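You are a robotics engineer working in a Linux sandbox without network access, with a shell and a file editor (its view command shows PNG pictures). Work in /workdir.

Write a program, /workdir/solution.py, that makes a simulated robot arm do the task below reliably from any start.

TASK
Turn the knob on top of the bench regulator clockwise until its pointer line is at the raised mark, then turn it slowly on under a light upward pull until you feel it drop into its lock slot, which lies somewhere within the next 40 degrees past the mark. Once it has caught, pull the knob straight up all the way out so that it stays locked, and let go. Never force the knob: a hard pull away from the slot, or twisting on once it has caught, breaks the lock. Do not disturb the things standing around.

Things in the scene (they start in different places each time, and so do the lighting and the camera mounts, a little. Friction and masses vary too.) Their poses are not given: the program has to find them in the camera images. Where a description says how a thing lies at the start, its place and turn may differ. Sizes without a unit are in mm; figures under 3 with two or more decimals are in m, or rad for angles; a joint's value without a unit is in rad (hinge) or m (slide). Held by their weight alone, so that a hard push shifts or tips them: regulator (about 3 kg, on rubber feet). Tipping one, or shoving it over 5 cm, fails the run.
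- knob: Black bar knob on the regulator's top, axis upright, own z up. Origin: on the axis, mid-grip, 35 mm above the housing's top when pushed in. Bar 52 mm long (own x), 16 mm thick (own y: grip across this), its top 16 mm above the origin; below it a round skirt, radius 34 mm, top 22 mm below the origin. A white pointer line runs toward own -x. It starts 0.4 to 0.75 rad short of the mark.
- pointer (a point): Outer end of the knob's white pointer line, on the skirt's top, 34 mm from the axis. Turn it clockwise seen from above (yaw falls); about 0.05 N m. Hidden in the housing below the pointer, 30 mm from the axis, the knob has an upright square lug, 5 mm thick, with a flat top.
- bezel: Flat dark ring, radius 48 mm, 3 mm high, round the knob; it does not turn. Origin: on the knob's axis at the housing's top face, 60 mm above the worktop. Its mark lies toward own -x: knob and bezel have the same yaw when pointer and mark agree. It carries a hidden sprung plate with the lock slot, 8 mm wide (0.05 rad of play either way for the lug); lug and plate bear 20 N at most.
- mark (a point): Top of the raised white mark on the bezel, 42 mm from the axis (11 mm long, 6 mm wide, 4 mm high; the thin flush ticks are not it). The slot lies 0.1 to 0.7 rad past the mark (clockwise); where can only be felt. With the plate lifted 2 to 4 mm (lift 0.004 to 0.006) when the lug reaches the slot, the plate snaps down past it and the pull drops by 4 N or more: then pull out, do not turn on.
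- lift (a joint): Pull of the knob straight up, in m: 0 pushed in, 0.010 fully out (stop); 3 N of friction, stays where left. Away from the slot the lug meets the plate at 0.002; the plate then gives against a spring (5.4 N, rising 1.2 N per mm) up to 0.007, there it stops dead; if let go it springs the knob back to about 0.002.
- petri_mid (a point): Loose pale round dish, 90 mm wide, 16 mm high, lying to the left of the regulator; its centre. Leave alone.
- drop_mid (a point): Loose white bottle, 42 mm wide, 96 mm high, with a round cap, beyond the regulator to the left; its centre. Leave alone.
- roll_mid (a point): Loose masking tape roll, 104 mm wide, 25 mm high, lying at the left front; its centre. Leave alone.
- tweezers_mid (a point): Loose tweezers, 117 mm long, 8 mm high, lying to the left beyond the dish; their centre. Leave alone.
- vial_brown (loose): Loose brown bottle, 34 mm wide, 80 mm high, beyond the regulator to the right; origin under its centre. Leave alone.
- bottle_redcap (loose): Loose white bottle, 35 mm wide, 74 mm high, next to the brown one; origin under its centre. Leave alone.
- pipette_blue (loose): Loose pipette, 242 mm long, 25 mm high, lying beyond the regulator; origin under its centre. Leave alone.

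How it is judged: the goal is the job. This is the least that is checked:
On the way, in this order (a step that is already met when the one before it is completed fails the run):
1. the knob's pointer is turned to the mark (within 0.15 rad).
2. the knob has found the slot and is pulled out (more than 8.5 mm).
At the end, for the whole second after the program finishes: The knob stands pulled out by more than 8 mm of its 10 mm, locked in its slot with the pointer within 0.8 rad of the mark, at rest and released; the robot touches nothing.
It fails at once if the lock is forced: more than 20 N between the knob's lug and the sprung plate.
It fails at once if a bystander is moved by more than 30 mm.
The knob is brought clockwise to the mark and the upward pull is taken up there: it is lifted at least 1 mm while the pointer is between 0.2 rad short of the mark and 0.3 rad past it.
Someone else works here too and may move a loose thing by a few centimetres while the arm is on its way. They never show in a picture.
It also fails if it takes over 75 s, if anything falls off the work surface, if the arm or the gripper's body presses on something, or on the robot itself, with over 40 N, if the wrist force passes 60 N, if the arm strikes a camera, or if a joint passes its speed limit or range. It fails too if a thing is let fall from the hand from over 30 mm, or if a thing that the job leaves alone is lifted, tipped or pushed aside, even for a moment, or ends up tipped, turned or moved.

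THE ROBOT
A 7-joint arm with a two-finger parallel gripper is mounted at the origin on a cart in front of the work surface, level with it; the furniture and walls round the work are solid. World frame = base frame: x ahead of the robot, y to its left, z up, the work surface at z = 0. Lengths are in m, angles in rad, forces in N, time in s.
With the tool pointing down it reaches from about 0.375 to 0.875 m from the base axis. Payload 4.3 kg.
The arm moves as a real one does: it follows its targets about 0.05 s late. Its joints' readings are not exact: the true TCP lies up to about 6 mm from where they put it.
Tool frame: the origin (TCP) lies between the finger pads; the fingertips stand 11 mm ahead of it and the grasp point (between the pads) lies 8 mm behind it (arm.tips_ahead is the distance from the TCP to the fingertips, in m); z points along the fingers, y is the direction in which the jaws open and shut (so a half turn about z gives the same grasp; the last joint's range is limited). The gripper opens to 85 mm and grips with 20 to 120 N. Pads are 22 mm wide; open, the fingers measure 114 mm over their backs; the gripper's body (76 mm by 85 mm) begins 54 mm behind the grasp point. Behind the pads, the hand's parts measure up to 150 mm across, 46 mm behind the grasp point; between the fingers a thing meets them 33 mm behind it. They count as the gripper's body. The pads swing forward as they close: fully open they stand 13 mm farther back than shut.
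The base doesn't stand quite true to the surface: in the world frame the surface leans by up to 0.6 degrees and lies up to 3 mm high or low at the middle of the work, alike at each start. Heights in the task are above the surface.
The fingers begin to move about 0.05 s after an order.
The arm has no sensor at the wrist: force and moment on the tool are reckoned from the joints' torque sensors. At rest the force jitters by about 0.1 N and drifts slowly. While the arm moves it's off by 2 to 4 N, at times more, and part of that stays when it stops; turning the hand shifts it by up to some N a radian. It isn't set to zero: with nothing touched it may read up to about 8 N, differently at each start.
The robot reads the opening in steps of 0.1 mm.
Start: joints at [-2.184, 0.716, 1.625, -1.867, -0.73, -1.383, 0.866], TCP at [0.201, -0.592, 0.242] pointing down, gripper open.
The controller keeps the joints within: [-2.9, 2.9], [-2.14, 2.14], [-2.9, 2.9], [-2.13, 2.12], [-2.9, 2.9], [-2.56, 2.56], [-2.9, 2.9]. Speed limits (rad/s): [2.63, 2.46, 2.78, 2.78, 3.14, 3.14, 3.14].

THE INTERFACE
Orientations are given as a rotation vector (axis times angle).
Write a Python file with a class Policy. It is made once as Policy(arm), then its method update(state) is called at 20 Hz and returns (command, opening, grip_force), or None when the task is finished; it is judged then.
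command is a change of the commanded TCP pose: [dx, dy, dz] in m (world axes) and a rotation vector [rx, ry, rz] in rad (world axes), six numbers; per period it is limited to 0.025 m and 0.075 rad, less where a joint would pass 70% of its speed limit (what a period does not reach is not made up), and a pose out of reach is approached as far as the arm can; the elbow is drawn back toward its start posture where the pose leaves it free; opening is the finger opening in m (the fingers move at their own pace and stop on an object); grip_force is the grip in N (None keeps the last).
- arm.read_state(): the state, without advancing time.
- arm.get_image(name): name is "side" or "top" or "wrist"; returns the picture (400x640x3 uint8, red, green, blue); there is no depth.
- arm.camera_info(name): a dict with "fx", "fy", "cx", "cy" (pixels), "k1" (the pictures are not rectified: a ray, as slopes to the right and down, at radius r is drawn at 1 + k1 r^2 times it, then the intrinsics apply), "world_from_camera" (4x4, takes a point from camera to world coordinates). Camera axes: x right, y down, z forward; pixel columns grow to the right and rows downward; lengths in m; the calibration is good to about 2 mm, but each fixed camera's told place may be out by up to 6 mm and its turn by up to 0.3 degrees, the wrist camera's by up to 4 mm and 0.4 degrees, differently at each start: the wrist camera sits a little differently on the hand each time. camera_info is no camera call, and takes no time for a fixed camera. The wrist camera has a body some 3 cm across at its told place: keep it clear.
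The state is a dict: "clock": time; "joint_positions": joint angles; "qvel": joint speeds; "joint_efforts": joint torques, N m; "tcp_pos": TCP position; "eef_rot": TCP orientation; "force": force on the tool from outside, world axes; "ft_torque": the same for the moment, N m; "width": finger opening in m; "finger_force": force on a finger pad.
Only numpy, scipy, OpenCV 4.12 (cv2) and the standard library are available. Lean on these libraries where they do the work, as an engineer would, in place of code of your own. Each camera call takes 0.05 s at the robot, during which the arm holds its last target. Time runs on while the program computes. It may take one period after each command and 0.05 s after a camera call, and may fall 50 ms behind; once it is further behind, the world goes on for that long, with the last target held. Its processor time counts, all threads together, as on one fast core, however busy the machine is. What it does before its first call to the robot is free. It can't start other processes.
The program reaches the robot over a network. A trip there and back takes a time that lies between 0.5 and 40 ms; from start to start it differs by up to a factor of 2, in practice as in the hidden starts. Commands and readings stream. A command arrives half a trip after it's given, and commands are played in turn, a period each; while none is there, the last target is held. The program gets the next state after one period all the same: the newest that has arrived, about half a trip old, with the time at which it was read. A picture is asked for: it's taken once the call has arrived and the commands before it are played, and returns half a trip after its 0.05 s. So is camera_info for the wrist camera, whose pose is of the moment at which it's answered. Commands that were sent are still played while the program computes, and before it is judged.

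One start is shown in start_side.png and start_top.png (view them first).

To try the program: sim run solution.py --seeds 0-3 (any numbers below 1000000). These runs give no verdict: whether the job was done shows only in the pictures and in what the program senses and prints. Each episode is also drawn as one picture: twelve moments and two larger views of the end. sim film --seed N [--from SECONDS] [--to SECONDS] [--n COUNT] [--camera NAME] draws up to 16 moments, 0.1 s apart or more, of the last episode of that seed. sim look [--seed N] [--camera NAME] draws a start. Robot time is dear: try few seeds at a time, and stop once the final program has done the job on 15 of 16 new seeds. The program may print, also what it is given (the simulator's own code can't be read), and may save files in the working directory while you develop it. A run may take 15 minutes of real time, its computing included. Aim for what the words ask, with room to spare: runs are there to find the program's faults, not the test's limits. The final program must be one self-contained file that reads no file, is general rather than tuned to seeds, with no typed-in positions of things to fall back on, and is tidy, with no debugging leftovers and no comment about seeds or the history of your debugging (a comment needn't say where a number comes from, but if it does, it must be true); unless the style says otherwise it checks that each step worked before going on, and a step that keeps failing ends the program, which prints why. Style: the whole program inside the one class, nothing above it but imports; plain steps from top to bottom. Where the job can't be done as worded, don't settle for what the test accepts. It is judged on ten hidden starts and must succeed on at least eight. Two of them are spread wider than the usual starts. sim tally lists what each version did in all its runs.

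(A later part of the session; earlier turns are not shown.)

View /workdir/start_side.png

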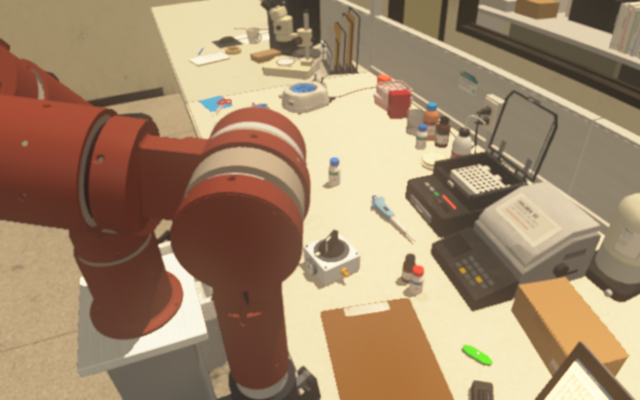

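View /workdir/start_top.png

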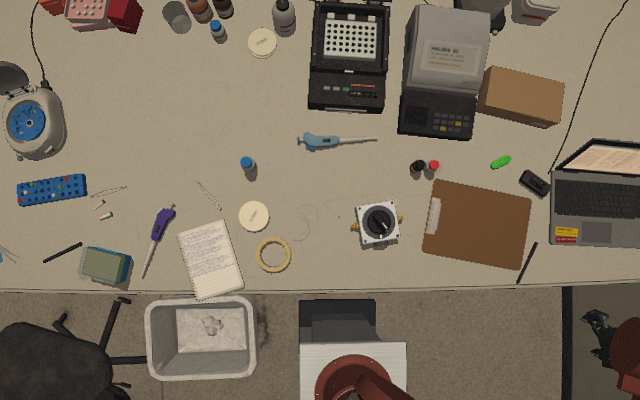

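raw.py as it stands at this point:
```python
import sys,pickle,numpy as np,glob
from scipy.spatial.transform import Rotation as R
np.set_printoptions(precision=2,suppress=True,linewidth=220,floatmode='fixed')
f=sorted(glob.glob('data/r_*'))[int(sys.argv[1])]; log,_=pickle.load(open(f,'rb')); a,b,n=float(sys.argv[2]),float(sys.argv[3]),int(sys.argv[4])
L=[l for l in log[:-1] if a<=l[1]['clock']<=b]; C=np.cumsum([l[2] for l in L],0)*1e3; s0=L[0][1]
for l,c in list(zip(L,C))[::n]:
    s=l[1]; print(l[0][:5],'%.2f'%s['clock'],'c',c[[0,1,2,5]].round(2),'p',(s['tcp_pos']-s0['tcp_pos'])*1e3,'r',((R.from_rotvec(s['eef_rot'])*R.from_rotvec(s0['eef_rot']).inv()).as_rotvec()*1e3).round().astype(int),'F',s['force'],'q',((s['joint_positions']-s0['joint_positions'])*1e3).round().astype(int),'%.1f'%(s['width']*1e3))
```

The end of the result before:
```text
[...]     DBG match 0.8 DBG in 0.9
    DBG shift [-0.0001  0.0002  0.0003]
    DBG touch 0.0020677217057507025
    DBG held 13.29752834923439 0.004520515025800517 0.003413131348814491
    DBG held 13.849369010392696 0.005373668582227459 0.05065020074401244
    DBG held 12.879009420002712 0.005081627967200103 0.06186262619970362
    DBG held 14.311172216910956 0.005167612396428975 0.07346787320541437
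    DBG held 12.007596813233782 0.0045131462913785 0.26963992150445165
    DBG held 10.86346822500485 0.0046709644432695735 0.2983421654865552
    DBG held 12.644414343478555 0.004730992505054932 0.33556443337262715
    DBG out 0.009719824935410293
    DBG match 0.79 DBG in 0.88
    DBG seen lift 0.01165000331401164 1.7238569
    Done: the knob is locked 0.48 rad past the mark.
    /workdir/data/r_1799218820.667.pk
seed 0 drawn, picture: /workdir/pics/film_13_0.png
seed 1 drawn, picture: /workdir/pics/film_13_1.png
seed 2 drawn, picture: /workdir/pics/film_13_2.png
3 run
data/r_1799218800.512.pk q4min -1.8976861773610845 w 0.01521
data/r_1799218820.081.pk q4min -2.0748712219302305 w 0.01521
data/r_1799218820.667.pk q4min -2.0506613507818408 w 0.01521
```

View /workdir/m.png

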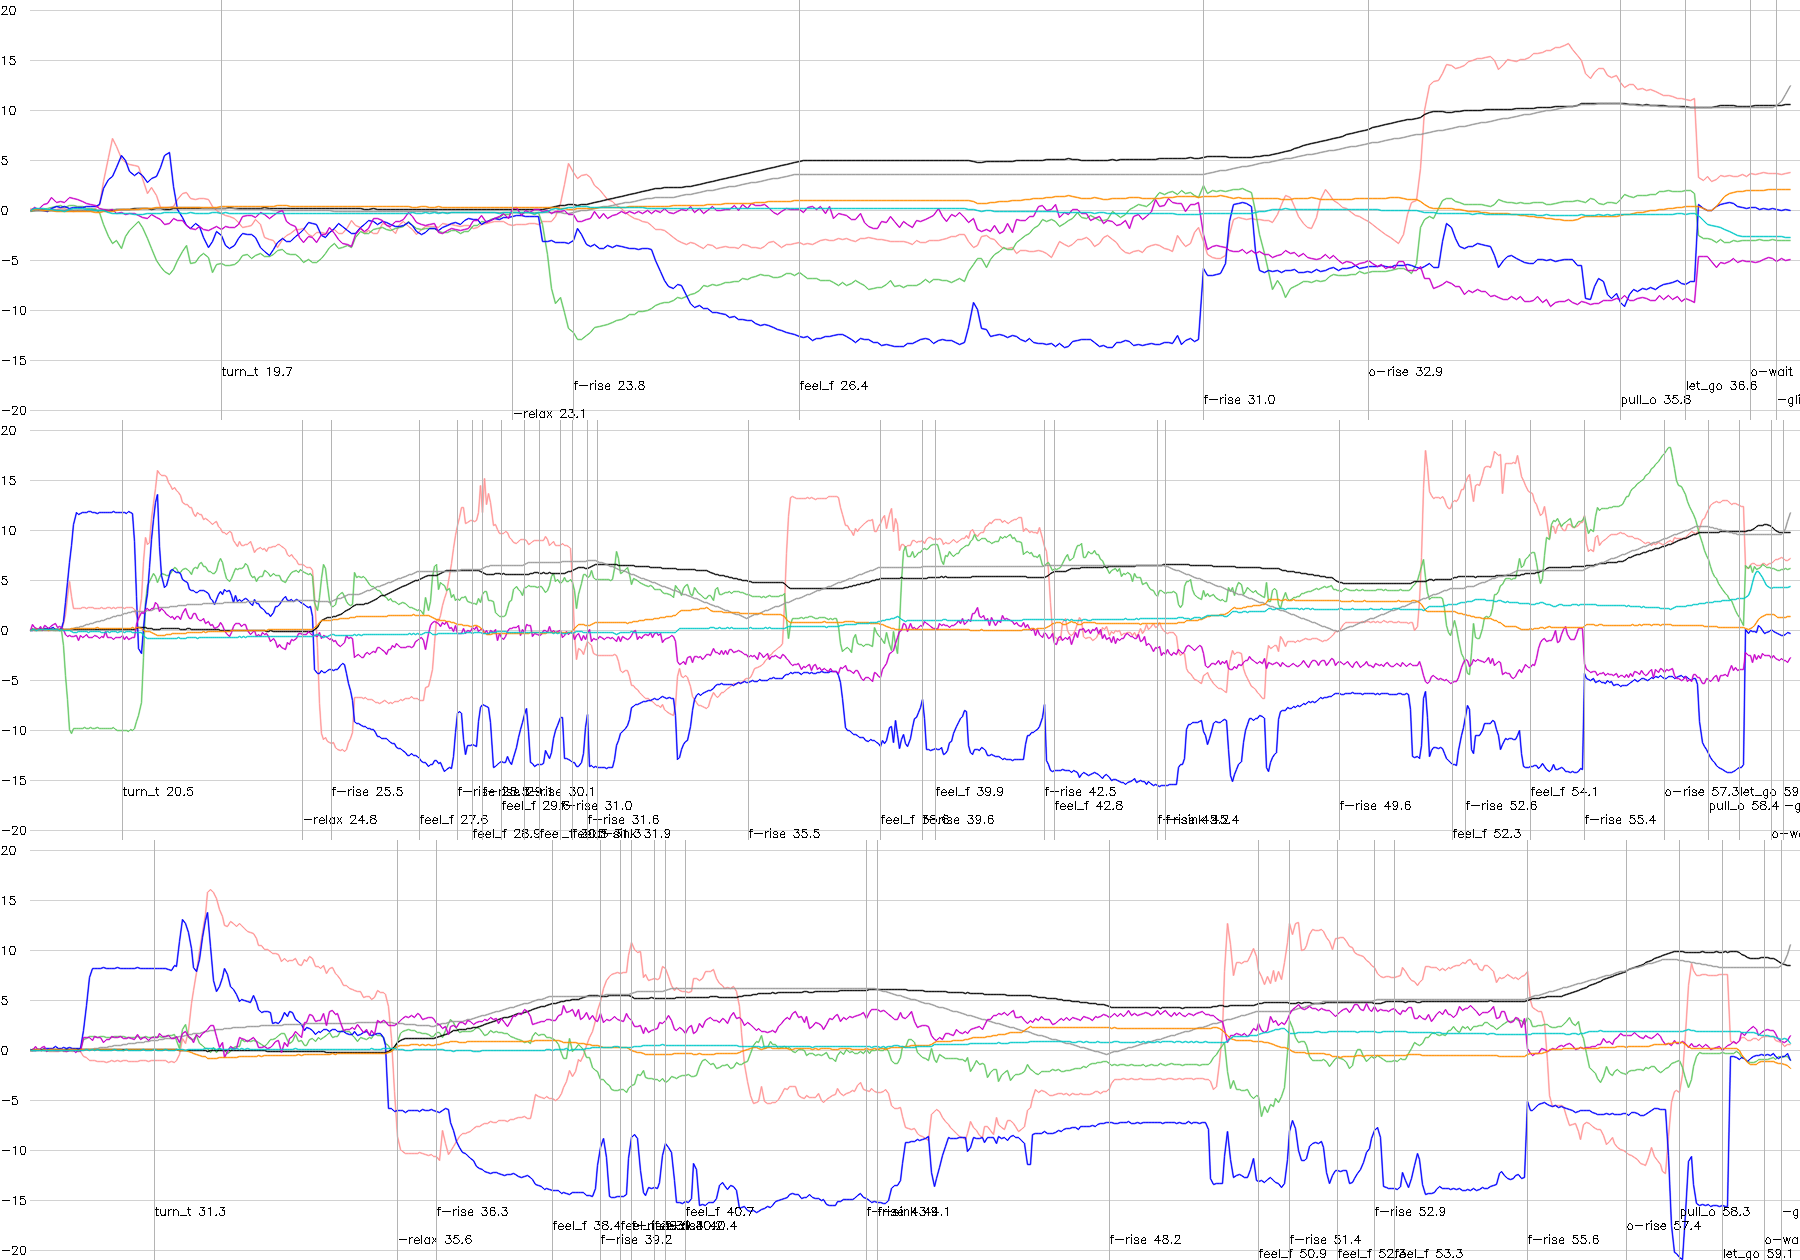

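```bash
cd /workdir; cat > raw.py <<'E'
import sys,pickle,numpy as np,glob
from scipy.spatial.transform import Rotation as R
np.set_printoptions(precision=1,suppress=True,linewidth=220,floatmode='fixed')
f=sorted(glob.glob('data/r_*'))[int(sys.argv[1])]; log,_=pickle.load(open(f,'rb')); a,b,n=float(sys.argv[2]),float(sys.argv[3]),int(sys.argv[4])
C=log[0][1]['tcp_pos']+np.cumsum([l[2][:3] for l in log[:-1]],0)
I=[i for i,l in enumerate(log[:-1]) if a<=l[1]['clock']<=b]; s0=log[I[0]][1]
F=lambda v,p:' '.join(p%x for x in v)
for i in I[::n]:
    s=log[i][1]; print(log[i][0][-6:],'%.2f'%s['clock'],'| c',F((C[i]-s0['tcp_pos'])*1e3,'%.1f'),'| p',F((s['tcp_pos']-s0['tcp_pos'])*1e3,'%.2f'),'| F',F(s['force']-s0['force'],'%.1f'),'| q',F((s['joint_positions']-s0['joint_positions'])*1e3,'%.1f'))
E
python3 raw.py 5 28.6 60 4; echo;  python3 raw.py 1 14.4 35.5 12
```

```text
h-grip 28.61 | c -0.0 0.2 -0.3 | p 0.00 0.00 0.00 | F 0.0 0.0 0.0 | q 0.0 0.0 0.0 0.0 0.0 0.0 0.0
h-grip 28.81 | c -0.0 0.2 -0.3 | p 0.01 0.00 -0.00 | F 0.1 -0.1 -0.0 | q 0.0 0.0 -0.0 0.0 -0.0 0.0 -0.0
h-grip 29.01 | c -0.0 0.2 -0.3 | p 0.01 0.03 -0.01 | F 0.0 -0.0 -0.1 | q 0.0 0.0 0.0 0.0 -0.0 0.0 0.0
h-grip 29.21 | c -0.0 0.2 -0.3 | p 0.01 0.01 0.00 | F 0.0 -0.0 -0.2 | q 0.0 -0.0 -0.0 0.0 -0.0 0.0 -0.0
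h-grip 29.41 | c -0.0 0.2 -0.3 | p -0.01 0.04 -0.01 | F -0.0 -0.1 -0.0 | q 0.1 0.0 -0.0 0.0 0.0 0.0 -0.0
h-grip 29.61 | c -0.0 0.2 -0.3 | p 0.01 0.04 -0.00 | F -0.1 -0.1 -0.0 | q 0.0 0.0 0.0 0.0 -0.0 0.0 0.0
h-grip 29.81 | c -0.0 0.2 -0.3 | p 0.01 0.01 0.00 | F -0.1 -0.0 0.1 | q 0.0 -0.0 -0.0 0.0 0.0 0.0 -0.0
h-grip 30.01 | c -0.0 0.2 -0.3 | p 0.03 0.03 0.02 | F -0.1 0.0 0.0 | q 0.0 -0.0 0.0 0.0 0.0 0.0 0.0
h-grip 30.21 | c -0.0 0.2 -0.2 | p 0.03 0.06 0.01 | F -1.1 1.3 7.9 | q 0.0 0.0 0.0 0.0 0.0 0.0 -0.0
h-grip 30.41 | c -0.0 0.2 -0.0 | p 0.03 0.02 0.01 | F -1.1 1.3 8.1 | q 0.0 -0.0 0.0 0.0 -0.0 0.0 -0.0
h-grip 30.61 | c -0.0 0.2 0.1 | p 0.02 0.04 0.02 | F -1.1 1.3 8.0 | q 0.0 -0.0 0.0 0.0 0.0 0.0 -0.0
h-grip 30.81 | c -0.0 0.2 0.3 | p 0.02 0.04 0.01 | F -1.0 1.2 7.9 | q 0.0 -0.0 0.0 0.0 0.0 0.0 -0.0
h-grip 31.01 | c -0.0 0.2 0.4 | p 0.03 0.04 0.01 | F -1.1 1.3 8.0 | q 0.0 0.0 0.0 0.0 -0.0 0.0 -0.0
h-grip 31.21 | c -0.0 0.2 0.6 | p 0.05 0.02 0.03 | F -1.1 1.2 8.0 | q 0.0 -0.0 0.0 0.1 -0.0 0.0 -0.0
turn_t 31.41 | c -0.0 0.2 0.7 | p 0.05 0.02 0.03 | F -1.1 1.3 8.0 | q -0.0 -0.0 0.0 0.0 -0.0 0.0 -0.0
turn_t 31.61 | c -0.0 0.2 0.9 | p 0.02 0.04 0.01 | F -1.1 1.4 7.8 | q 0.0 0.0 0.1 0.0 -0.0 0.0 3.2
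turn_t 31.81 | c -0.0 0.2 1.1 | p -0.08 0.04 -0.06 | F 1.2 2.0 12.9 | q 0.9 -0.2 -0.9 0.0 -0.0 0.1 14.0
turn_t 32.01 | c 0.0 0.2 1.3 | p -0.35 0.09 -0.04 | F 6.0 1.1 8.1 | q 4.0 -2.2 -5.6 0.1 2.3 2.8 30.3
turn_t 32.21 | c 0.2 0.2 1.5 | p -0.67 0.17 -0.09 | F 13.6 0.1 12.8 | q 7.9 -4.4 -11.5 0.2 4.9 6.2 51.6
turn_t 32.41 | c 0.6 0.2 1.7 | p -0.81 0.13 -0.04 | F 15.2 -0.3 5.7 | q 12.7 -6.7 -18.7 1.9 9.3 8.9 76.9
turn_t 32.61 | c 0.8 0.2 1.9 | p -0.70 0.12 -0.07 | F 12.4 -0.4 7.4 | q 18.5 -8.6 -27.4 4.9 14.5 11.7 106.0
turn_t 32.81 | c 1.1 0.2 2.0 | p -0.67 0.14 -0.07 | F 12.7 0.3 4.7 | q 24.9 -11.0 -36.9 7.8 20.2 15.0 138.0
turn_t 33.01 | c 1.3 0.2 2.0 | p -0.63 0.12 -0.07 | F 11.8 0.8 4.5 | q 31.8 -13.4 -47.2 10.9 26.2 18.5 172.5
turn_t 33.21 | c 1.6 0.2 2.1 | p -0.60 0.12 -0.10 | F 10.5 0.6 3.6 | q 39.1 -15.9 -58.1 14.1 32.5 22.1 208.6
turn_t 33.41 | c 1.8 0.2 2.2 | p -0.56 0.11 -0.12 | F 9.7 1.0 2.5 | q 46.6 -18.4 -69.3 17.3 39.0 26.0 245.8
turn_t 33.61 | c 1.9 0.2 2.2 | p -0.51 0.11 -0.12 | F 9.2 1.6 3.6 | q 54.3 -20.9 -80.6 20.6 45.6 29.9 283.3
turn_t 33.81 | c 2.1 0.2 2.3 | p -0.50 0.16 -0.16 | F 9.1 1.5 2.9 | q 62.0 -23.3 -91.9 23.8 52.1 33.7 320.5
turn_t 34.01 | c 2.3 0.2 2.3 | p -0.47 0.09 -0.17 | F 8.9 0.5 2.1 | q 69.4 -25.6 -103.0 27.0 58.5 37.3 356.7
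turn_t 34.21 | c 2.4 0.2 2.3 | p -0.43 0.12 -0.18 | F 8.4 1.3 1.7 | q 76.7 -27.7 -113.5 30.2 64.7 40.7 391.3
turn_t 34.41 | c 2.6 0.2 2.4 | p -0.43 0.09 -0.22 | F 8.2 1.7 1.7 | q 83.5 -29.6 -123.5 33.0 70.5 43.7 423.7
turn_t 34.61 | c 2.7 0.2 2.4 | p -0.39 0.12 -0.24 | F 7.1 1.8 1.7 | q 89.8 -31.2 -132.6 35.8 75.7 46.5 453.2
turn_t 34.81 | c 2.8 0.3 2.4 | p -0.34 0.12 -0.24 | F 6.1 1.4 1.4 | q 95.4 -32.6 -140.5 38.2 80.4 48.9 479.1
turn_t 35.01 | c 2.9 0.3 2.4 | p -0.35 0.12 -0.27 | F 5.3 1.2 1.6 | q 100.1 -33.8 -147.3 40.1 84.4 50.9 500.9
turn_t 35.21 | c 2.9 0.3 2.4 | p -0.30 0.13 -0.25 | F 5.3 1.6 1.4 | q 103.7 -34.7 -152.5 41.8 87.5 52.4 517.8
turn_t 35.41 | c 3.0 0.3 2.4 | p -0.31 0.15 -0.26 | F 5.5 0.7 0.3 | q 106.3 -35.2 -156.1 42.9 89.7 53.3 529.2
-relax 35.61 | c 2.9 0.3 2.4 | p 0.34 0.07 0.69 | F -8.6 0.8 -6.3 | q 107.6 -36.7 -159.1 46.5 95.7 53.1 534.7
-relax 35.81 | c 2.7 0.3 2.3 | p 0.50 0.03 1.14 | F -10.3 2.0 -6.2 | q 107.9 -37.7 -159.6 46.9 96.5 53.1 535.4
-relax 36.01 | c 2.5 0.4 2.2 | p 0.49 0.07 1.13 | F -10.3 1.7 -6.3 | q 108.0 -37.6 -159.5 46.9 96.5 53.1 535.7
-relax 36.21 | c 2.2 0.4 2.1 | p 0.48 0.09 1.13 | F -10.4 1.4 -6.2 | q 108.0 -37.6 -159.5 46.8 96.5 53.1 536.0
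f-rise 36.41 | c 2.0 0.4 2.3 | p 0.65 0.04 1.41 | F -8.0 1.3 -6.2 | q 108.0 -38.2 -159.5 46.9 96.5 53.1 536.3
f-rise 36.61 | c 1.8 0.5 2.5 | p 0.86 -0.06 1.91 | F -9.6 2.7 -8.2 | q 108.0 -39.2 -159.5 46.9 96.6 53.1 536.3
f-rise 36.81 | c 1.6 0.5 2.6 | p 0.80 -0.02 2.09 | F -8.3 1.9 -10.5 | q 108.0 -39.7 -159.5 46.9 97.4 53.1 536.2
f-rise 37.01 | c 1.4 0.5 2.9 | p 0.89 -0.08 2.29 | F -7.6 2.2 -11.8 | q 108.0 -40.1 -159.5 46.9 97.4 53.2 536.3
f-rise 37.21 | c 1.2 0.6 3.3 | p 0.83 -0.01 2.66 | F -7.3 1.5 -12.4 | q 108.0 -41.0 -159.5 46.9 98.5 53.1 536.2
f-rise 37.41 | c 1.1 0.6 3.6 | p 0.86 -0.03 3.01 | F -7.1 1.8 -12.5 | q 108.0 -41.8 -159.5 46.9 99.2 53.1 536.2
f-rise 37.61 | c 0.9 0.6 3.9 | p 0.85 -0.01 3.35 | F -6.9 1.3 -12.6 | q 108.0 -42.5 -159.6 46.8 99.9 53.1 536.2
f-rise 37.81 | c 0.8 0.6 4.2 | p 0.86 0.02 3.68 | F -6.7 1.0 -12.9 | q 108.1 -43.3 -159.5 46.8 100.7 53.1 536.3
f-rise 38.01 | c 0.6 0.6 4.5 | p 0.89 0.02 4.03 | F -5.9 1.4 -13.2 | q 108.0 -44.1 -159.5 46.9 101.4 53.2 536.2
f-rise 38.21 | c 0.5 0.7 4.9 | p 0.94 0.03 4.37 | F -4.9 1.5 -14.1 | q 108.0 -44.8 -159.5 46.9 102.0 53.2 536.2
feel_f 38.41 | c 0.4 0.7 5.0 | p 0.95 0.07 4.66 | F -5.0 0.9 -14.2 | q 108.0 -45.5 -159.5 46.9 102.8 53.2 536.2
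feel_f 38.61 | c 0.3 0.7 5.0 | p 0.79 0.15 4.96 | F -3.1 -0.9 -14.5 | q 108.0 -46.2 -159.6 46.9 104.2 53.2 543.0
feel_f 38.81 | c 0.3 0.7 5.0 | p 0.69 0.11 5.08 | F -0.9 0.5 -14.4 | q 109.5 -47.5 -162.5 46.9 106.5 55.3 553.3
feel_f 39.01 | c 0.3 0.7 5.0 | p 0.57 0.21 5.43 | F 1.2 -0.8 -14.7 | q 111.9 -49.2 -165.7 46.9 108.3 56.8 563.4
f-rise 39.21 | c 0.3 0.7 5.1 | p 0.36 0.28 5.38 | F 4.9 -3.0 -9.9 | q 114.0 -50.0 -168.7 47.0 109.9 58.3 573.6
f-rise 39.41 | c 0.4 0.7 5.3 | p 0.22 0.31 5.44 | F 7.5 -3.9 -15.0 | q 114.9 -50.5 -169.9 47.0 110.9 58.8 576.4
feel_f 39.61 | c 0.5 0.6 5.3 | p 0.22 0.33 5.45 | F 7.7 -4.0 -14.8 | q 114.9 -50.5 -169.9 47.0 110.9 58.8 576.4
f-rise 39.81 | c 0.7 0.6 5.4 | p -0.12 0.40 5.19 | F 10.1 -3.5 -8.6 | q 116.3 -50.5 -171.7 47.0 111.9 59.4 585.3
f-rise 40.01 | c 0.8 0.6 5.6 | p -0.40 0.49 5.17 | F 7.6 -2.8 -14.7 | q 116.7 -50.8 -172.4 47.0 113.1 59.6 585.8
feel_f 40.21 | c 0.9 0.6 5.6 | p -0.44 0.51 5.17 | F 7.1 -3.0 -14.0 | q 116.7 -50.8 -172.4 46.9 113.3 59.6 585.8
f-rise 40.41 | c 1.1 0.6 5.7 | p -0.43 0.52 5.12 | F 7.4 -3.0 -9.9 | q 118.2 -50.8 -174.4 47.9 114.4 59.6 594.6
f-rise 40.61 | c 1.2 0.6 5.8 | p -0.38 0.52 5.25 | F 6.0 -2.7 -15.4 | q 118.8 -51.1 -175.2 48.5 115.5 59.5 595.1
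feel_f 40.81 | c 1.2 0.6 5.8 | p -0.36 0.53 5.25 | F 5.9 -2.7 -15.0 | q 118.8 -51.1 -175.2 48.5 115.5 59.6 596.9
feel_f 41.01 | c 1.3 0.6 5.8 | p -0.42 0.46 5.28 | F 7.2 -1.1 -15.6 | q 120.9 -51.4 -178.1 49.8 117.5 59.6 606.8
feel_f 41.21 | c 1.5 0.6 5.8 | p -0.43 0.46 5.31 | F 8.1 -1.3 -15.4 | q 123.3 -51.7 -181.2 51.0 119.2 59.6 616.8
feel_f 41.41 | c 1.6 0.6 5.8 | p -0.34 0.45 5.28 | F 6.1 -1.5 -13.8 | q 125.5 -52.1 -184.3 52.1 121.0 60.5 626.8
feel_f 41.61 | c 1.6 0.6 5.8 | p -0.32 0.46 5.29 | F 5.9 -1.3 -14.2 | q 127.7 -52.5 -187.4 53.2 122.9 61.2 636.7
feel_f 41.81 | c 1.6 0.6 5.8 | p 0.07 0.41 5.45 | F -3.1 -1.2 -16.2 | q 130.0 -52.6 -190.8 55.8 125.9 61.1 646.8
feel_f 42.01 | c 1.5 0.6 5.8 | p 0.17 0.36 5.61 | F -5.1 0.7 -16.3 | q 132.3 -53.1 -193.8 57.2 127.8 61.1 656.9
feel_f 42.21 | c 1.4 0.6 5.8 | p 0.22 0.36 5.68 | F -5.3 0.8 -15.9 | q 134.5 -53.8 -197.0 57.9 129.6 62.4 666.9
feel_f 42.41 | c 1.3 0.6 5.8 | p 0.14 0.38 5.70 | F -4.4 0.2 -15.1 | q 136.6 -54.5 -200.2 58.4 131.5 63.6 677.1
feel_f 42.61 | c 1.2 0.6 5.8 | p 0.08 0.34 5.71 | F -3.7 -0.2 -14.5 | q 138.7 -55.1 -203.4 59.0 133.3 64.7 687.1
feel_f 42.81 | c 1.1 0.6 5.8 | p 0.16 0.34 5.80 | F -4.8 -0.0 -14.9 | q 140.9 -55.7 -206.5 59.9 135.1 65.8 697.2
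feel_f 43.01 | c 1.0 0.6 5.8 | p 0.10 0.37 5.80 | F -4.7 -0.6 -15.1 | q 143.1 -56.4 -209.7 60.4 137.0 67.1 707.3
feel_f 43.21 | c 0.9 0.6 5.8 | p 0.13 0.36 5.87 | F -5.0 -0.3 -15.6 | q 145.2 -57.0 -212.8 61.2 138.8 68.2 717.3
feel_f 43.41 | c 0.8 0.6 5.8 | p 0.10 0.39 5.88 | F -3.8 -0.5 -15.4 | q 147.4 -57.6 -216.0 61.8 140.6 69.4 727.5
feel_f 43.61 | c 0.7 0.6 5.8 | p 0.12 0.38 5.93 | F -4.2 -0.3 -15.1 | q 149.6 -58.2 -219.2 62.5 142.5 70.5 737.6
feel_f 43.81 | c 0.6 0.6 5.8 | p 0.09 0.38 5.96 | F -3.2 -0.2 -14.5 | q 151.7 -58.8 -222.3 63.2 144.3 71.7 747.6
f-rise 44.01 | c 0.5 0.6 5.8 | p 0.10 0.34 6.02 | F -3.8 -0.1 -15.4 | q 153.7 -59.4 -225.3 63.9 146.1 72.6 755.6
f-sink 44.21 | c 0.4 0.6 5.6 | p 0.11 0.36 6.05 | F -4.1 -0.1 -15.5 | q 153.8 -59.5 -225.4 63.9 146.1 72.7 755.5
f-sink 44.41 | c 0.3 0.6 5.3 | p 0.23 0.46 6.04 | F -5.8 -1.3 -13.7 | q 153.8 -59.5 -225.4 63.9 146.1 73.1 756.2
f-sink 44.61 | c 0.1 0.6 4.9 | p 0.34 0.33 5.99 | F -7.7 0.3 -9.4 | q 153.8 -59.5 -225.9 63.9 146.1 73.8 756.6
f-sink 44.81 | c -0.1 0.6 4.6 | p 0.47 0.36 5.95 | F -8.3 -0.2 -9.1 | q 154.0 -59.5 -226.3 63.9 146.1 74.5 757.2
f-sink 45.01 | c -0.3 0.6 4.3 | p 0.50 0.41 5.85 | F -9.0 -1.1 -8.8 | q 154.6 -59.5 -227.0 63.9 146.1 75.0 757.7
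f-sink 45.21 | c -0.4 0.6 4.0 | p 0.84 0.57 5.81 | F -6.1 -0.5 -11.9 | q 154.7 -59.5 -227.5 63.9 146.1 76.5 758.5
f-sink 45.41 | c -0.6 0.6 3.7 | p 0.90 0.58 5.78 | F -7.7 -0.9 -9.1 | q 155.0 -59.5 -228.0 63.9 146.1 76.9 758.9
f-sink 45.61 | c -0.8 0.6 3.3 | p 0.98 0.58 5.70 | F -8.7 -0.9 -8.9 | q 155.2 -59.5 -228.5 63.9 146.1 77.6 759.4
f-sink 45.81 | c -1.0 0.6 3.0 | p 1.23 0.66 5.64 | F -7.7 -1.6 -8.9 | q 155.4 -59.5 -229.1 63.9 146.1 78.7 760.1
f-sink 46.01 | c -1.2 0.6 2.7 | p 1.29 0.65 5.58 | F -7.6 -1.5 -9.4 | q 155.7 -59.5 -229.6 63.9 146.1 79.3 760.6
f-sink 46.21 | c -1.4 0.6 2.4 | p 1.49 0.70 5.54 | F -6.7 -2.0 -9.6 | q 155.9 -59.5 -230.1 63.9 146.1 80.2 761.0
f-sink 46.41 | c -1.6 0.6 2.1 | p 1.63 0.73 5.48 | F -7.0 -2.0 -9.3 | q 156.1 -59.5 -230.6 63.9 146.1 81.1 761.5
f-sink 46.61 | c -1.8 0.6 1.7 | p 1.77 0.78 5.42 | F -8.1 -2.5 -9.0 | q 156.4 -59.5 -231.2 63.9 146.1 81.9 762.1
f-sink 46.81 | c -1.9 0.6 1.4 | p 2.33 0.86 5.42 | F -5.7 -1.9 -11.6 | q 156.7 -59.5 -231.6 63.9 145.0 83.3 762.7
f-sink 47.01 | c -2.0 0.6 1.1 | p 2.23 0.87 5.21 | F -4.0 -2.2 -8.5 | q 156.9 -59.5 -232.0 63.0 144.2 84.4 763.2
f-sink 47.21 | c -2.1 0.6 0.8 | p 2.26 0.88 5.11 | F -4.5 -2.0 -8.5 | q 157.2 -59.5 -232.4 62.7 143.7 85.1 763.7
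f-sink 47.41 | c -2.2 0.6 0.5 | p 2.27 0.86 4.98 | F -4.4 -2.2 -8.1 | q 157.5 -59.5 -232.9 62.3 143.1 85.9 764.2
f-sink 47.61 | c -2.3 0.6 0.1 | p 2.24 0.83 4.83 | F -4.4 -1.9 -7.9 | q 157.8 -59.5 -233.4 61.8 142.6 86.7 764.6
f-sink 47.81 | c -2.4 0.6 -0.2 | p 2.23 0.85 4.69 | F -4.4 -1.7 -7.8 | q 158.1 -59.5 -233.8 61.3 142.0 87.5 765.1
f-sink 48.01 | c -2.5 0.6 -0.5 | p 2.24 0.85 4.57 | F -4.1 -1.3 -7.6 | q 158.4 -59.5 -234.3 60.9 141.4 88.3 765.6
f-rise 48.21 | c -2.6 0.6 -0.7 | p 2.23 0.82 4.38 | F -3.8 -1.3 -7.4 | q 158.7 -59.4 -234.7 60.5 140.8 89.0 766.1
f-rise 48.41 | c -2.7 0.6 -0.3 | p 2.17 0.84 4.20 | F -2.9 -1.5 -7.5 | q 158.7 -59.1 -234.9 60.3 140.6 89.3 766.2
f-rise 48.61 | c -2.8 0.6 -0.0 | p 2.17 0.83 4.20 | F -2.9 -1.5 -7.5 | q 158.7 -59.1 -234.9 60.3 140.5 89.4 766.2
f-rise 48.81 | c -2.8 0.6 0.3 | p 2.19 0.84 4.20 | F -2.9 -1.5 -7.4 | q 158.8 -59.1 -234.9 60.4 140.5 89.4 766.2
f-rise 49.01 | c -2.9 0.6 0.6 | p 2.18 0.84 4.20 | F -2.9 -1.5 -7.4 | q 158.8 -59.1 -234.9 60.4 140.5 89.3 766.2
f-rise 49.21 | c -3.0 0.6 0.9 | p 2.19 0.86 4.20 | F -2.9 -1.5 -7.5 | q 158.8 -59.1 -234.9 60.4 140.5 89.3 766.2
f-rise 49.41 | c -3.1 0.6 1.3 | p 2.19 0.84 4.20 | F -2.9 -1.5 -7.5 | q 158.7 -59.1 -234.9 60.4 140.5 89.3 766.2
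f-rise 49.61 | c -3.1 0.6 1.6 | p 2.17 0.83 4.20 | F -2.9 -1.5 -7.4 | q 158.7 -59.1 -234.9 60.3 140.5 89.4 766.2
f-rise 49.81 | c -3.2 0.6 1.9 | p 2.19 0.83 4.20 | F -2.9 -1.6 -7.6 | q 158.7 -59.1 -234.9 60.4 140.5 89.4 766.2
f-rise 50.01 | c -3.3 0.6 2.2 | p 2.20 0.81 4.27 | F -3.1 -1.3 -13.1 | q 158.7 -59.3 -234.9 60.3 140.6 89.3 766.2
f-rise 50.21 | c -3.3 0.6 2.5 | p 1.98 0.78 4.41 | F 1.9 0.5 -13.5 | q 158.8 -59.9 -234.9 59.7 140.5 89.4 765.3
f-rise 50.41 | c -3.2 0.6 2.9 | p 1.02 1.36 4.48 | F 7.5 -3.1 -12.9 | q 158.8 -60.9 -233.5 57.4 140.5 89.5 763.7
f-rise 50.61 | c -3.0 0.6 3.2 | p 0.97 1.38 4.49 | F 8.9 -4.0 -12.9 | q 158.7 -61.0 -233.4 57.2 140.5 89.4 763.2
f-rise 50.81 | c -2.9 0.5 3.5 | p 0.85 1.49 4.53 | F 9.4 -4.6 -13.2 | q 158.7 -61.1 -233.4 57.2 141.2 89.5 762.6
feel_f 51.01 | c -2.8 0.4 3.5 | p 0.70 1.81 4.70 | F 7.4 -6.3 -13.1 | q 158.7 -61.5 -233.0 57.2 142.4 89.4 763.0
feel_f 51.21 | c -2.7 0.4 3.5 | p 0.36 2.08 4.72 | F 7.9 -5.3 -13.6 | q 158.7 -61.8 -233.0 57.2 144.3 89.4 772.9
f-rise 51.41 | c -2.5 0.4 3.6 | p 0.02 1.74 4.68 | F 12.7 2.9 -8.4 | q 158.8 -62.1 -234.3 57.3 146.0 89.7 782.8
f-rise 51.61 | c -2.3 0.4 3.9 | p -0.29 1.77 4.69 | F 10.0 0.9 -11.3 | q 159.6 -62.4 -235.2 57.2 146.9 89.6 785.6
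f-rise 51.81 | c -2.1 0.4 4.2 | p -0.40 1.82 4.68 | F 12.1 -1.1 -9.5 | q 159.5 -62.4 -235.2 57.2 147.5 89.6 785.6
f-rise 52.01 | c -1.9 0.4 4.5 | p -0.39 1.84 4.69 | F 11.9 -1.0 -9.9 | q 159.5 -62.5 -235.2 57.2 147.5 89.6 785.6
f-rise 52.21 | c -1.7 0.4 4.5 | p -0.68 1.91 4.76 | F 11.2 -0.9 -12.2 | q 159.6 -62.7 -235.2 57.3 148.7 89.1 785.6
feel_f 52.41 | c -1.5 0.4 4.5 | p -0.69 1.91 4.76 | F 10.9 -1.2 -12.2 | q 159.6 -62.7 -235.2 57.2 148.7 89.2 788.5
feel_f 52.61 | c -1.3 0.4 4.5 | p -0.59 1.82 4.76 | F 9.6 0.0 -12.5 | q 161.7 -62.7 -238.3 59.0 151.1 89.1 798.3
feel_f 52.81 | c -1.2 0.4 4.5 | p -0.56 1.85 4.72 | F 8.8 -0.9 -10.0 | q 164.1 -62.7 -241.3 60.4 152.8 89.1 808.3
f-rise 53.01 | c -1.1 0.4 4.8 | p -0.52 1.84 4.69 | F 7.4 -0.8 -9.0 | q 166.2 -62.7 -244.0 61.7 154.5 89.1 816.0
f-rise 53.21 | c -1.0 0.4 4.8 | p -0.51 1.87 4.83 | F 7.3 -1.1 -14.0 | q 166.2 -63.0 -244.1 61.8 154.9 89.1 816.0
feel_f 53.41 | c -0.8 0.4 4.8 | p -0.56 1.89 4.79 | F 8.3 -1.0 -12.4 | q 166.6 -63.0 -244.5 61.9 155.2 89.2 820.3
feel_f 53.61 | c -0.7 0.4 4.8 | p -0.46 1.81 4.80 | F 6.9 0.7 -11.7 | q 169.0 -63.1 -247.9 63.7 157.6 89.1 830.2
feel_f 53.81 | c -0.7 0.4 4.8 | p -0.56 1.78 4.81 | F 8.4 1.2 -14.6 | q 171.4 -63.3 -251.0 64.8 159.4 89.2 840.2
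feel_f 54.01 | c -0.5 0.5 4.8 | p -0.56 1.77 4.83 | F 8.3 1.5 -14.1 | q 173.7 -63.5 -254.0 66.0 161.2 89.2 850.1
feel_f 54.21 | c -0.4 0.5 4.8 | p -0.58 1.71 4.83 | F 8.3 1.9 -14.1 | q 176.1 -63.7 -257.0 67.3 163.0 89.2 860.2
feel_f 54.41 | c -0.3 0.6 4.8 | p -0.58 1.69 4.84 | F 8.5 1.8 -14.1 | q 178.5 -63.8 -260.1 68.7 164.9 89.2 870.0
feel_f 54.61 | c -0.1 0.6 4.8 | p -0.57 1.68 4.87 | F 9.1 1.9 -14.2 | q 180.8 -64.0 -263.1 70.0 166.7 89.2 880.2
feel_f 54.81 | c -0.0 0.7 4.8 | p -0.58 1.67 4.87 | F 8.0 2.4 -13.9 | q 183.2 -64.1 -266.2 71.3 168.6 89.2 890.1
feel_f 55.01 | c 0.1 0.7 4.8 | p -0.58 1.65 4.87 | F 7.9 2.4 -13.7 | q 185.4 -64.2 -269.0 72.5 170.3 89.2 900.3
feel_f 55.21 | c 0.2 0.8 4.8 | p -0.64 1.59 4.86 | F 7.3 2.6 -12.7 | q 187.3 -64.3 -271.5 73.5 171.8 89.2 910.7
feel_f 55.41 | c 0.3 0.9 4.8 | p -0.64 1.62 4.85 | F 7.3 3.1 -12.7 | q 189.1 -64.4 -273.7 74.4 173.1 89.2 921.4
f-rise 55.61 | c 0.4 0.9 4.9 | p -0.47 1.62 4.95 | F 7.9 3.2 -5.3 | q 190.6 -64.5 -275.5 75.4 174.0 89.2 932.7
f-rise 55.81 | c 0.4 1.0 5.2 | p -0.31 1.66 5.19 | F 3.9 2.4 -5.7 | q 191.0 -64.9 -276.0 75.9 174.7 89.2 936.8
f-rise 56.01 | c 0.4 1.1 5.5 | p 0.04 1.69 5.37 | F -4.5 2.4 -5.8 | q 191.0 -64.9 -276.0 76.5 174.8 89.0 937.7
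f-rise 56.21 | c 0.2 1.1 5.8 | p 0.07 1.71 5.38 | F -5.5 2.3 -5.8 | q 191.0 -64.9 -276.0 76.6 174.8 89.0 938.3
f-rise 56.41 | c 0.1 1.2 6.1 | p 0.17 1.64 5.73 | F -7.4 2.6 -6.2 | q 191.0 -65.6 -276.0 76.6 175.1 89.0 938.8
f-rise 56.61 | c -0.1 1.2 6.5 | p 0.16 1.72 6.16 | F -7.4 1.1 -6.2 | q 191.0 -66.4 -275.5 76.6 175.4 88.4 939.2
f-rise 56.81 | c -0.3 1.2 6.8 | p 0.17 1.86 6.65 | F -7.8 -2.4 -6.5 | q 190.9 -67.2 -274.7 76.6 175.4 87.3 939.4
f-rise 57.01 | c -0.5 1.2 7.1 | p 0.28 1.85 7.11 | F -9.4 -1.7 -6.6 | q 190.5 -67.9 -273.9 76.6 175.5 86.7 939.5
f-rise 57.21 | c -0.8 1.2 7.4 | p 0.32 1.86 7.56 | F -9.8 -1.9 -6.6 | q 189.7 -68.7 -273.1 76.6 176.4 86.4 939.4
o-rise 57.41 | c -1.0 1.2 7.7 | p 0.33 1.90 7.99 | F -10.5 -2.2 -6.7 | q 189.4 -69.6 -272.5 76.6 177.2 86.1 939.5
o-rise 57.61 | c -1.3 1.2 8.1 | p 0.37 1.87 8.47 | F -11.3 -1.9 -6.7 | q 189.1 -70.5 -272.3 76.6 178.0 85.9 939.5
o-rise 57.81 | c -1.6 1.2 8.4 | p 0.46 1.86 8.96 | F -9.7 -1.7 -6.2 | q 188.8 -71.5 -271.9 76.6 178.7 85.8 939.5
o-rise 58.01 | c -1.8 1.2 8.7 | p 0.57 1.89 9.45 | F -12.1 -2.2 -6.1 | q 188.5 -72.5 -271.6 76.6 179.5 85.8 939.5
o-rise 58.21 | c -2.0 1.2 8.8 | p 0.72 1.92 9.80 | F -4.1 -1.3 -20.5 | q 188.2 -73.1 -271.3 76.6 179.9 85.9 939.5
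pull_o 58.41 | c -2.1 1.2 8.5 | p 0.56 2.01 9.77 | F 1.7 -2.9 -16.5 | q 187.0 -73.1 -270.0 75.9 179.9 86.0 939.5
pull_o 58.61 | c -2.0 1.2 8.4 | p 0.13 1.90 9.78 | F 7.5 -0.7 -15.5 | q 184.7 -73.5 -267.6 74.5 179.8 86.1 939.5
pull_o 58.81 | c -1.9 1.2 8.2 | p 0.13 1.89 9.79 | F 7.5 -0.4 -15.7 | q 184.7 -73.5 -267.6 74.5 179.9 86.1 939.5
pull_o 59.01 | c -1.8 1.2 8.0 | p 0.12 1.88 9.79 | F 7.6 -0.3 -15.8 | q 184.7 -73.5 -267.6 74.4 179.9 86.0 939.4
let_go 59.21 | c -1.8 1.2 8.0 | p 0.12 1.86 9.82 | F 0.9 -0.4 -0.9 | q 184.7 -73.5 -267.6 74.5 179.8 85.9 939.5
let_go 59.41 | c -1.8 1.2 8.0 | p -0.44 1.83 9.57 | F 1.3 -0.8 -0.9 | q 184.7 -73.5 -267.6 73.6 179.9 85.9 939.5
let_go 59.61 | c -1.8 1.2 8.0 | p -1.48 1.76 9.12 | F 1.2 -1.2 -0.8 | q 184.7 -73.5 -267.6 71.8 179.8 86.0 939.5
o-wait 59.81 | c -1.8 1.2 8.0 | p -1.16 1.45 9.19 | F 1.4 -0.9 -0.7 | q 184.7 -73.5 -267.6 71.8 178.1 86.0 939.4

escend 14.43 | c -0.0 0.1 0.1 | p 0.00 0.00 0.00 | F 0.0 0.0 0.0 | q 0.0 0.0 0.0 0.0 0.0 0.0 0.0
close 15.03 | c -0.0 0.1 0.1 | p 0.46 0.25 0.36 | F 3.2 -6.5 14.1 | q -0.6 -0.1 1.4 0.0 -0.7 -0.0 0.0
close 15.63 | c -0.0 0.1 0.1 | p 0.47 0.26 0.36 | F 3.2 -6.5 14.0 | q -0.6 -0.1 1.4 0.0 -0.7 -0.1 0.0
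turn 16.23 | c -0.0 0.1 0.1 | p 0.46 0.24 0.35 | F 3.2 -6.5 14.5 | q -0.7 -0.1 1.5 0.0 -0.7 -0.1 3.6
turn 16.83 | c -0.0 0.1 0.1 | p 0.25 -0.17 0.21 | F 7.6 2.1 22.3 | q 8.6 -9.3 -16.9 0.1 6.3 14.5 90.8
turn 17.43 | c -0.0 0.1 0.1 | p -0.03 -0.25 0.09 | F 14.3 -0.2 24.0 | q 34.0 -26.3 -58.7 7.0 26.3 37.9 240.8
turn 18.03 | c -0.0 0.1 0.1 | p -0.11 -0.40 -0.01 | F 16.3 1.6 23.7 | q 62.9 -42.5 -105.0 16.7 50.1 60.5 400.3
turn 18.63 | c -0.0 0.1 0.1 | p -0.17 -0.49 -0.08 | F 17.0 1.0 22.6 | q 85.1 -53.4 -139.8 24.4 68.2 76.2 517.1
turn 19.23 | c -0.0 0.1 0.1 | p -0.20 -0.53 -0.10 | F 17.6 0.7 22.2 | q 90.8 -56.0 -148.6 26.4 72.9 80.0 546.0
turn 19.83 | c -0.0 0.1 0.1 | p -0.20 -0.53 -0.10 | F 17.7 0.7 22.1 | q 90.9 -56.0 -148.6 26.4 72.8 80.0 545.9
lift 20.43 | c -0.0 0.1 1.0 | p -0.46 -0.43 0.12 | F 21.2 -1.6 7.8 | q 90.8 -56.7 -148.7 26.4 74.5 80.0 545.9
lift 21.03 | c -0.0 0.1 1.0 | p -0.54 -0.39 0.18 | F 21.2 -1.5 6.8 | q 90.9 -56.9 -148.7 26.4 75.0 80.0 546.0
search 21.63 | c -0.0 0.1 1.0 | p -0.70 -0.50 0.21 | F 22.6 0.4 7.1 | q 91.1 -57.2 -149.2 26.5 75.8 80.1 552.3
search 22.23 | c -0.0 0.1 1.0 | p -0.64 -0.55 0.24 | F 20.9 1.7 5.1 | q 98.1 -60.4 -160.3 29.2 81.9 84.8 587.9
search 22.83 | c -0.0 0.1 1.0 | p -0.65 -0.56 0.22 | F 21.6 2.3 5.0 | q 105.2 -63.4 -171.0 31.7 87.6 89.2 623.4
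search 23.43 | c -0.0 0.1 1.0 | p -0.68 -0.57 0.19 | F 21.2 1.9 5.4 | q 112.3 -66.2 -181.8 34.2 93.4 93.6 658.8
search 24.03 | c -0.0 0.1 1.0 | p -0.68 -0.63 0.18 | F 21.6 1.2 4.6 | q 119.4 -69.0 -192.6 36.8 99.2 97.9 694.3
search 24.63 | c -0.0 0.1 1.0 | p -0.71 -0.66 0.16 | F 21.8 1.5 5.4 | q 126.6 -71.7 -203.4 39.3 105.0 102.0 729.6
search 25.23 | c -0.0 0.1 1.0 | p -0.74 -0.67 0.14 | F 21.4 1.5 4.9 | q 133.9 -74.4 -214.3 42.0 110.9 106.2 765.0
search 25.83 | c -0.0 0.1 1.0 | p -0.77 -0.68 0.11 | F 21.9 1.5 6.4 | q 141.2 -76.9 -225.2 44.6 116.8 110.2 800.3
search 26.43 | c -0.0 0.1 1.0 | p -0.80 -0.72 0.08 | F 21.7 0.6 6.2 | q 148.6 -79.3 -236.1 47.3 122.7 114.2 835.6
search 27.03 | c -0.0 0.1 1.0 | p -0.83 -0.76 0.06 | F 22.2 0.4 5.6 | q 156.0 -81.7 -247.1 50.0 128.7 118.0 870.8
search 27.63 | c -0.0 0.1 1.0 | p -0.86 -0.80 0.04 | F 22.8 1.4 5.2 | q 163.5 -84.0 -258.0 52.8 134.8 121.8 906.1
search 28.23 | c -0.0 0.1 1.0 | p -0.87 -0.79 0.02 | F 22.4 1.2 5.1 | q 171.0 -86.2 -269.0 55.5 140.8 125.6 941.2
search 28.83 | c -0.0 0.1 1.0 | p -0.91 -0.82 -0.01 | F 23.7 2.2 5.1 | q 178.5 -88.3 -280.0 58.4 147.0 129.2 976.4
search 29.43 | c -0.0 0.1 1.0 | p -0.92 -0.84 -0.04 | F 24.0 1.2 5.1 | q 186.2 -90.4 -291.0 61.2 153.1 132.8 1011.5
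search 30.03 | c -0.0 0.1 1.0 | p -0.92 -0.87 -0.05 | F 24.2 1.6 5.1 | q 193.8 -92.4 -302.1 64.1 159.3 136.3 1046.6
search 30.63 | c -0.0 0.1 1.0 | p -0.98 -0.91 -0.08 | F 25.2 1.3 5.4 | q 201.5 -94.2 -313.1 67.0 165.5 139.7 1081.6
search 31.23 | c -0.0 0.1 1.0 | p -1.01 -0.95 -0.10 | F 25.6 0.9 5.8 | q 209.2 -96.1 -324.2 69.9 171.8 143.1 1116.7
search 31.83 | c -0.0 0.1 1.0 | p -1.03 -0.98 -0.12 | F 25.8 0.9 5.9 | q 216.9 -97.8 -335.3 72.9 178.1 146.4 1151.7
search 32.43 | c -0.0 0.1 1.0 | p -1.04 -0.98 -0.14 | F 25.9 1.0 5.6 | q 224.7 -99.4 -346.4 75.9 184.5 149.6 1186.7
caught 33.03 | c -0.0 0.1 1.0 | p -1.05 -1.01 -0.16 | F 24.7 0.7 5.8 | q 230.6 -100.6 -354.7 78.2 189.2 151.9 1211.0
caught 33.63 | c -0.0 0.1 1.0 | p -1.06 -1.03 -0.17 | F 24.7 0.8 5.7 | q 230.6 -100.6 -354.7 78.2 189.2 151.9 1211.0
out 34.23 | c -0.0 0.1 1.0 | p -1.06 -1.03 -0.16 | F 24.8 0.8 5.7 | q 230.6 -100.6 -354.7 78.2 189.2 151.9 1211.0
elease 34.83 | c -0.0 0.1 1.0 | p -0.04 0.28 0.95 | F 7.8 4.4 1.2 | q 235.4 -102.1 -359.1 82.9 195.9 151.7 1213.3
elease 35.43 | c -0.0 0.1 4.0 | p -0.16 -0.25 1.46 | F 8.1 4.1 -0.0 | q 235.8 -102.9 -359.9 84.2 197.7 149.6 1213.7
```

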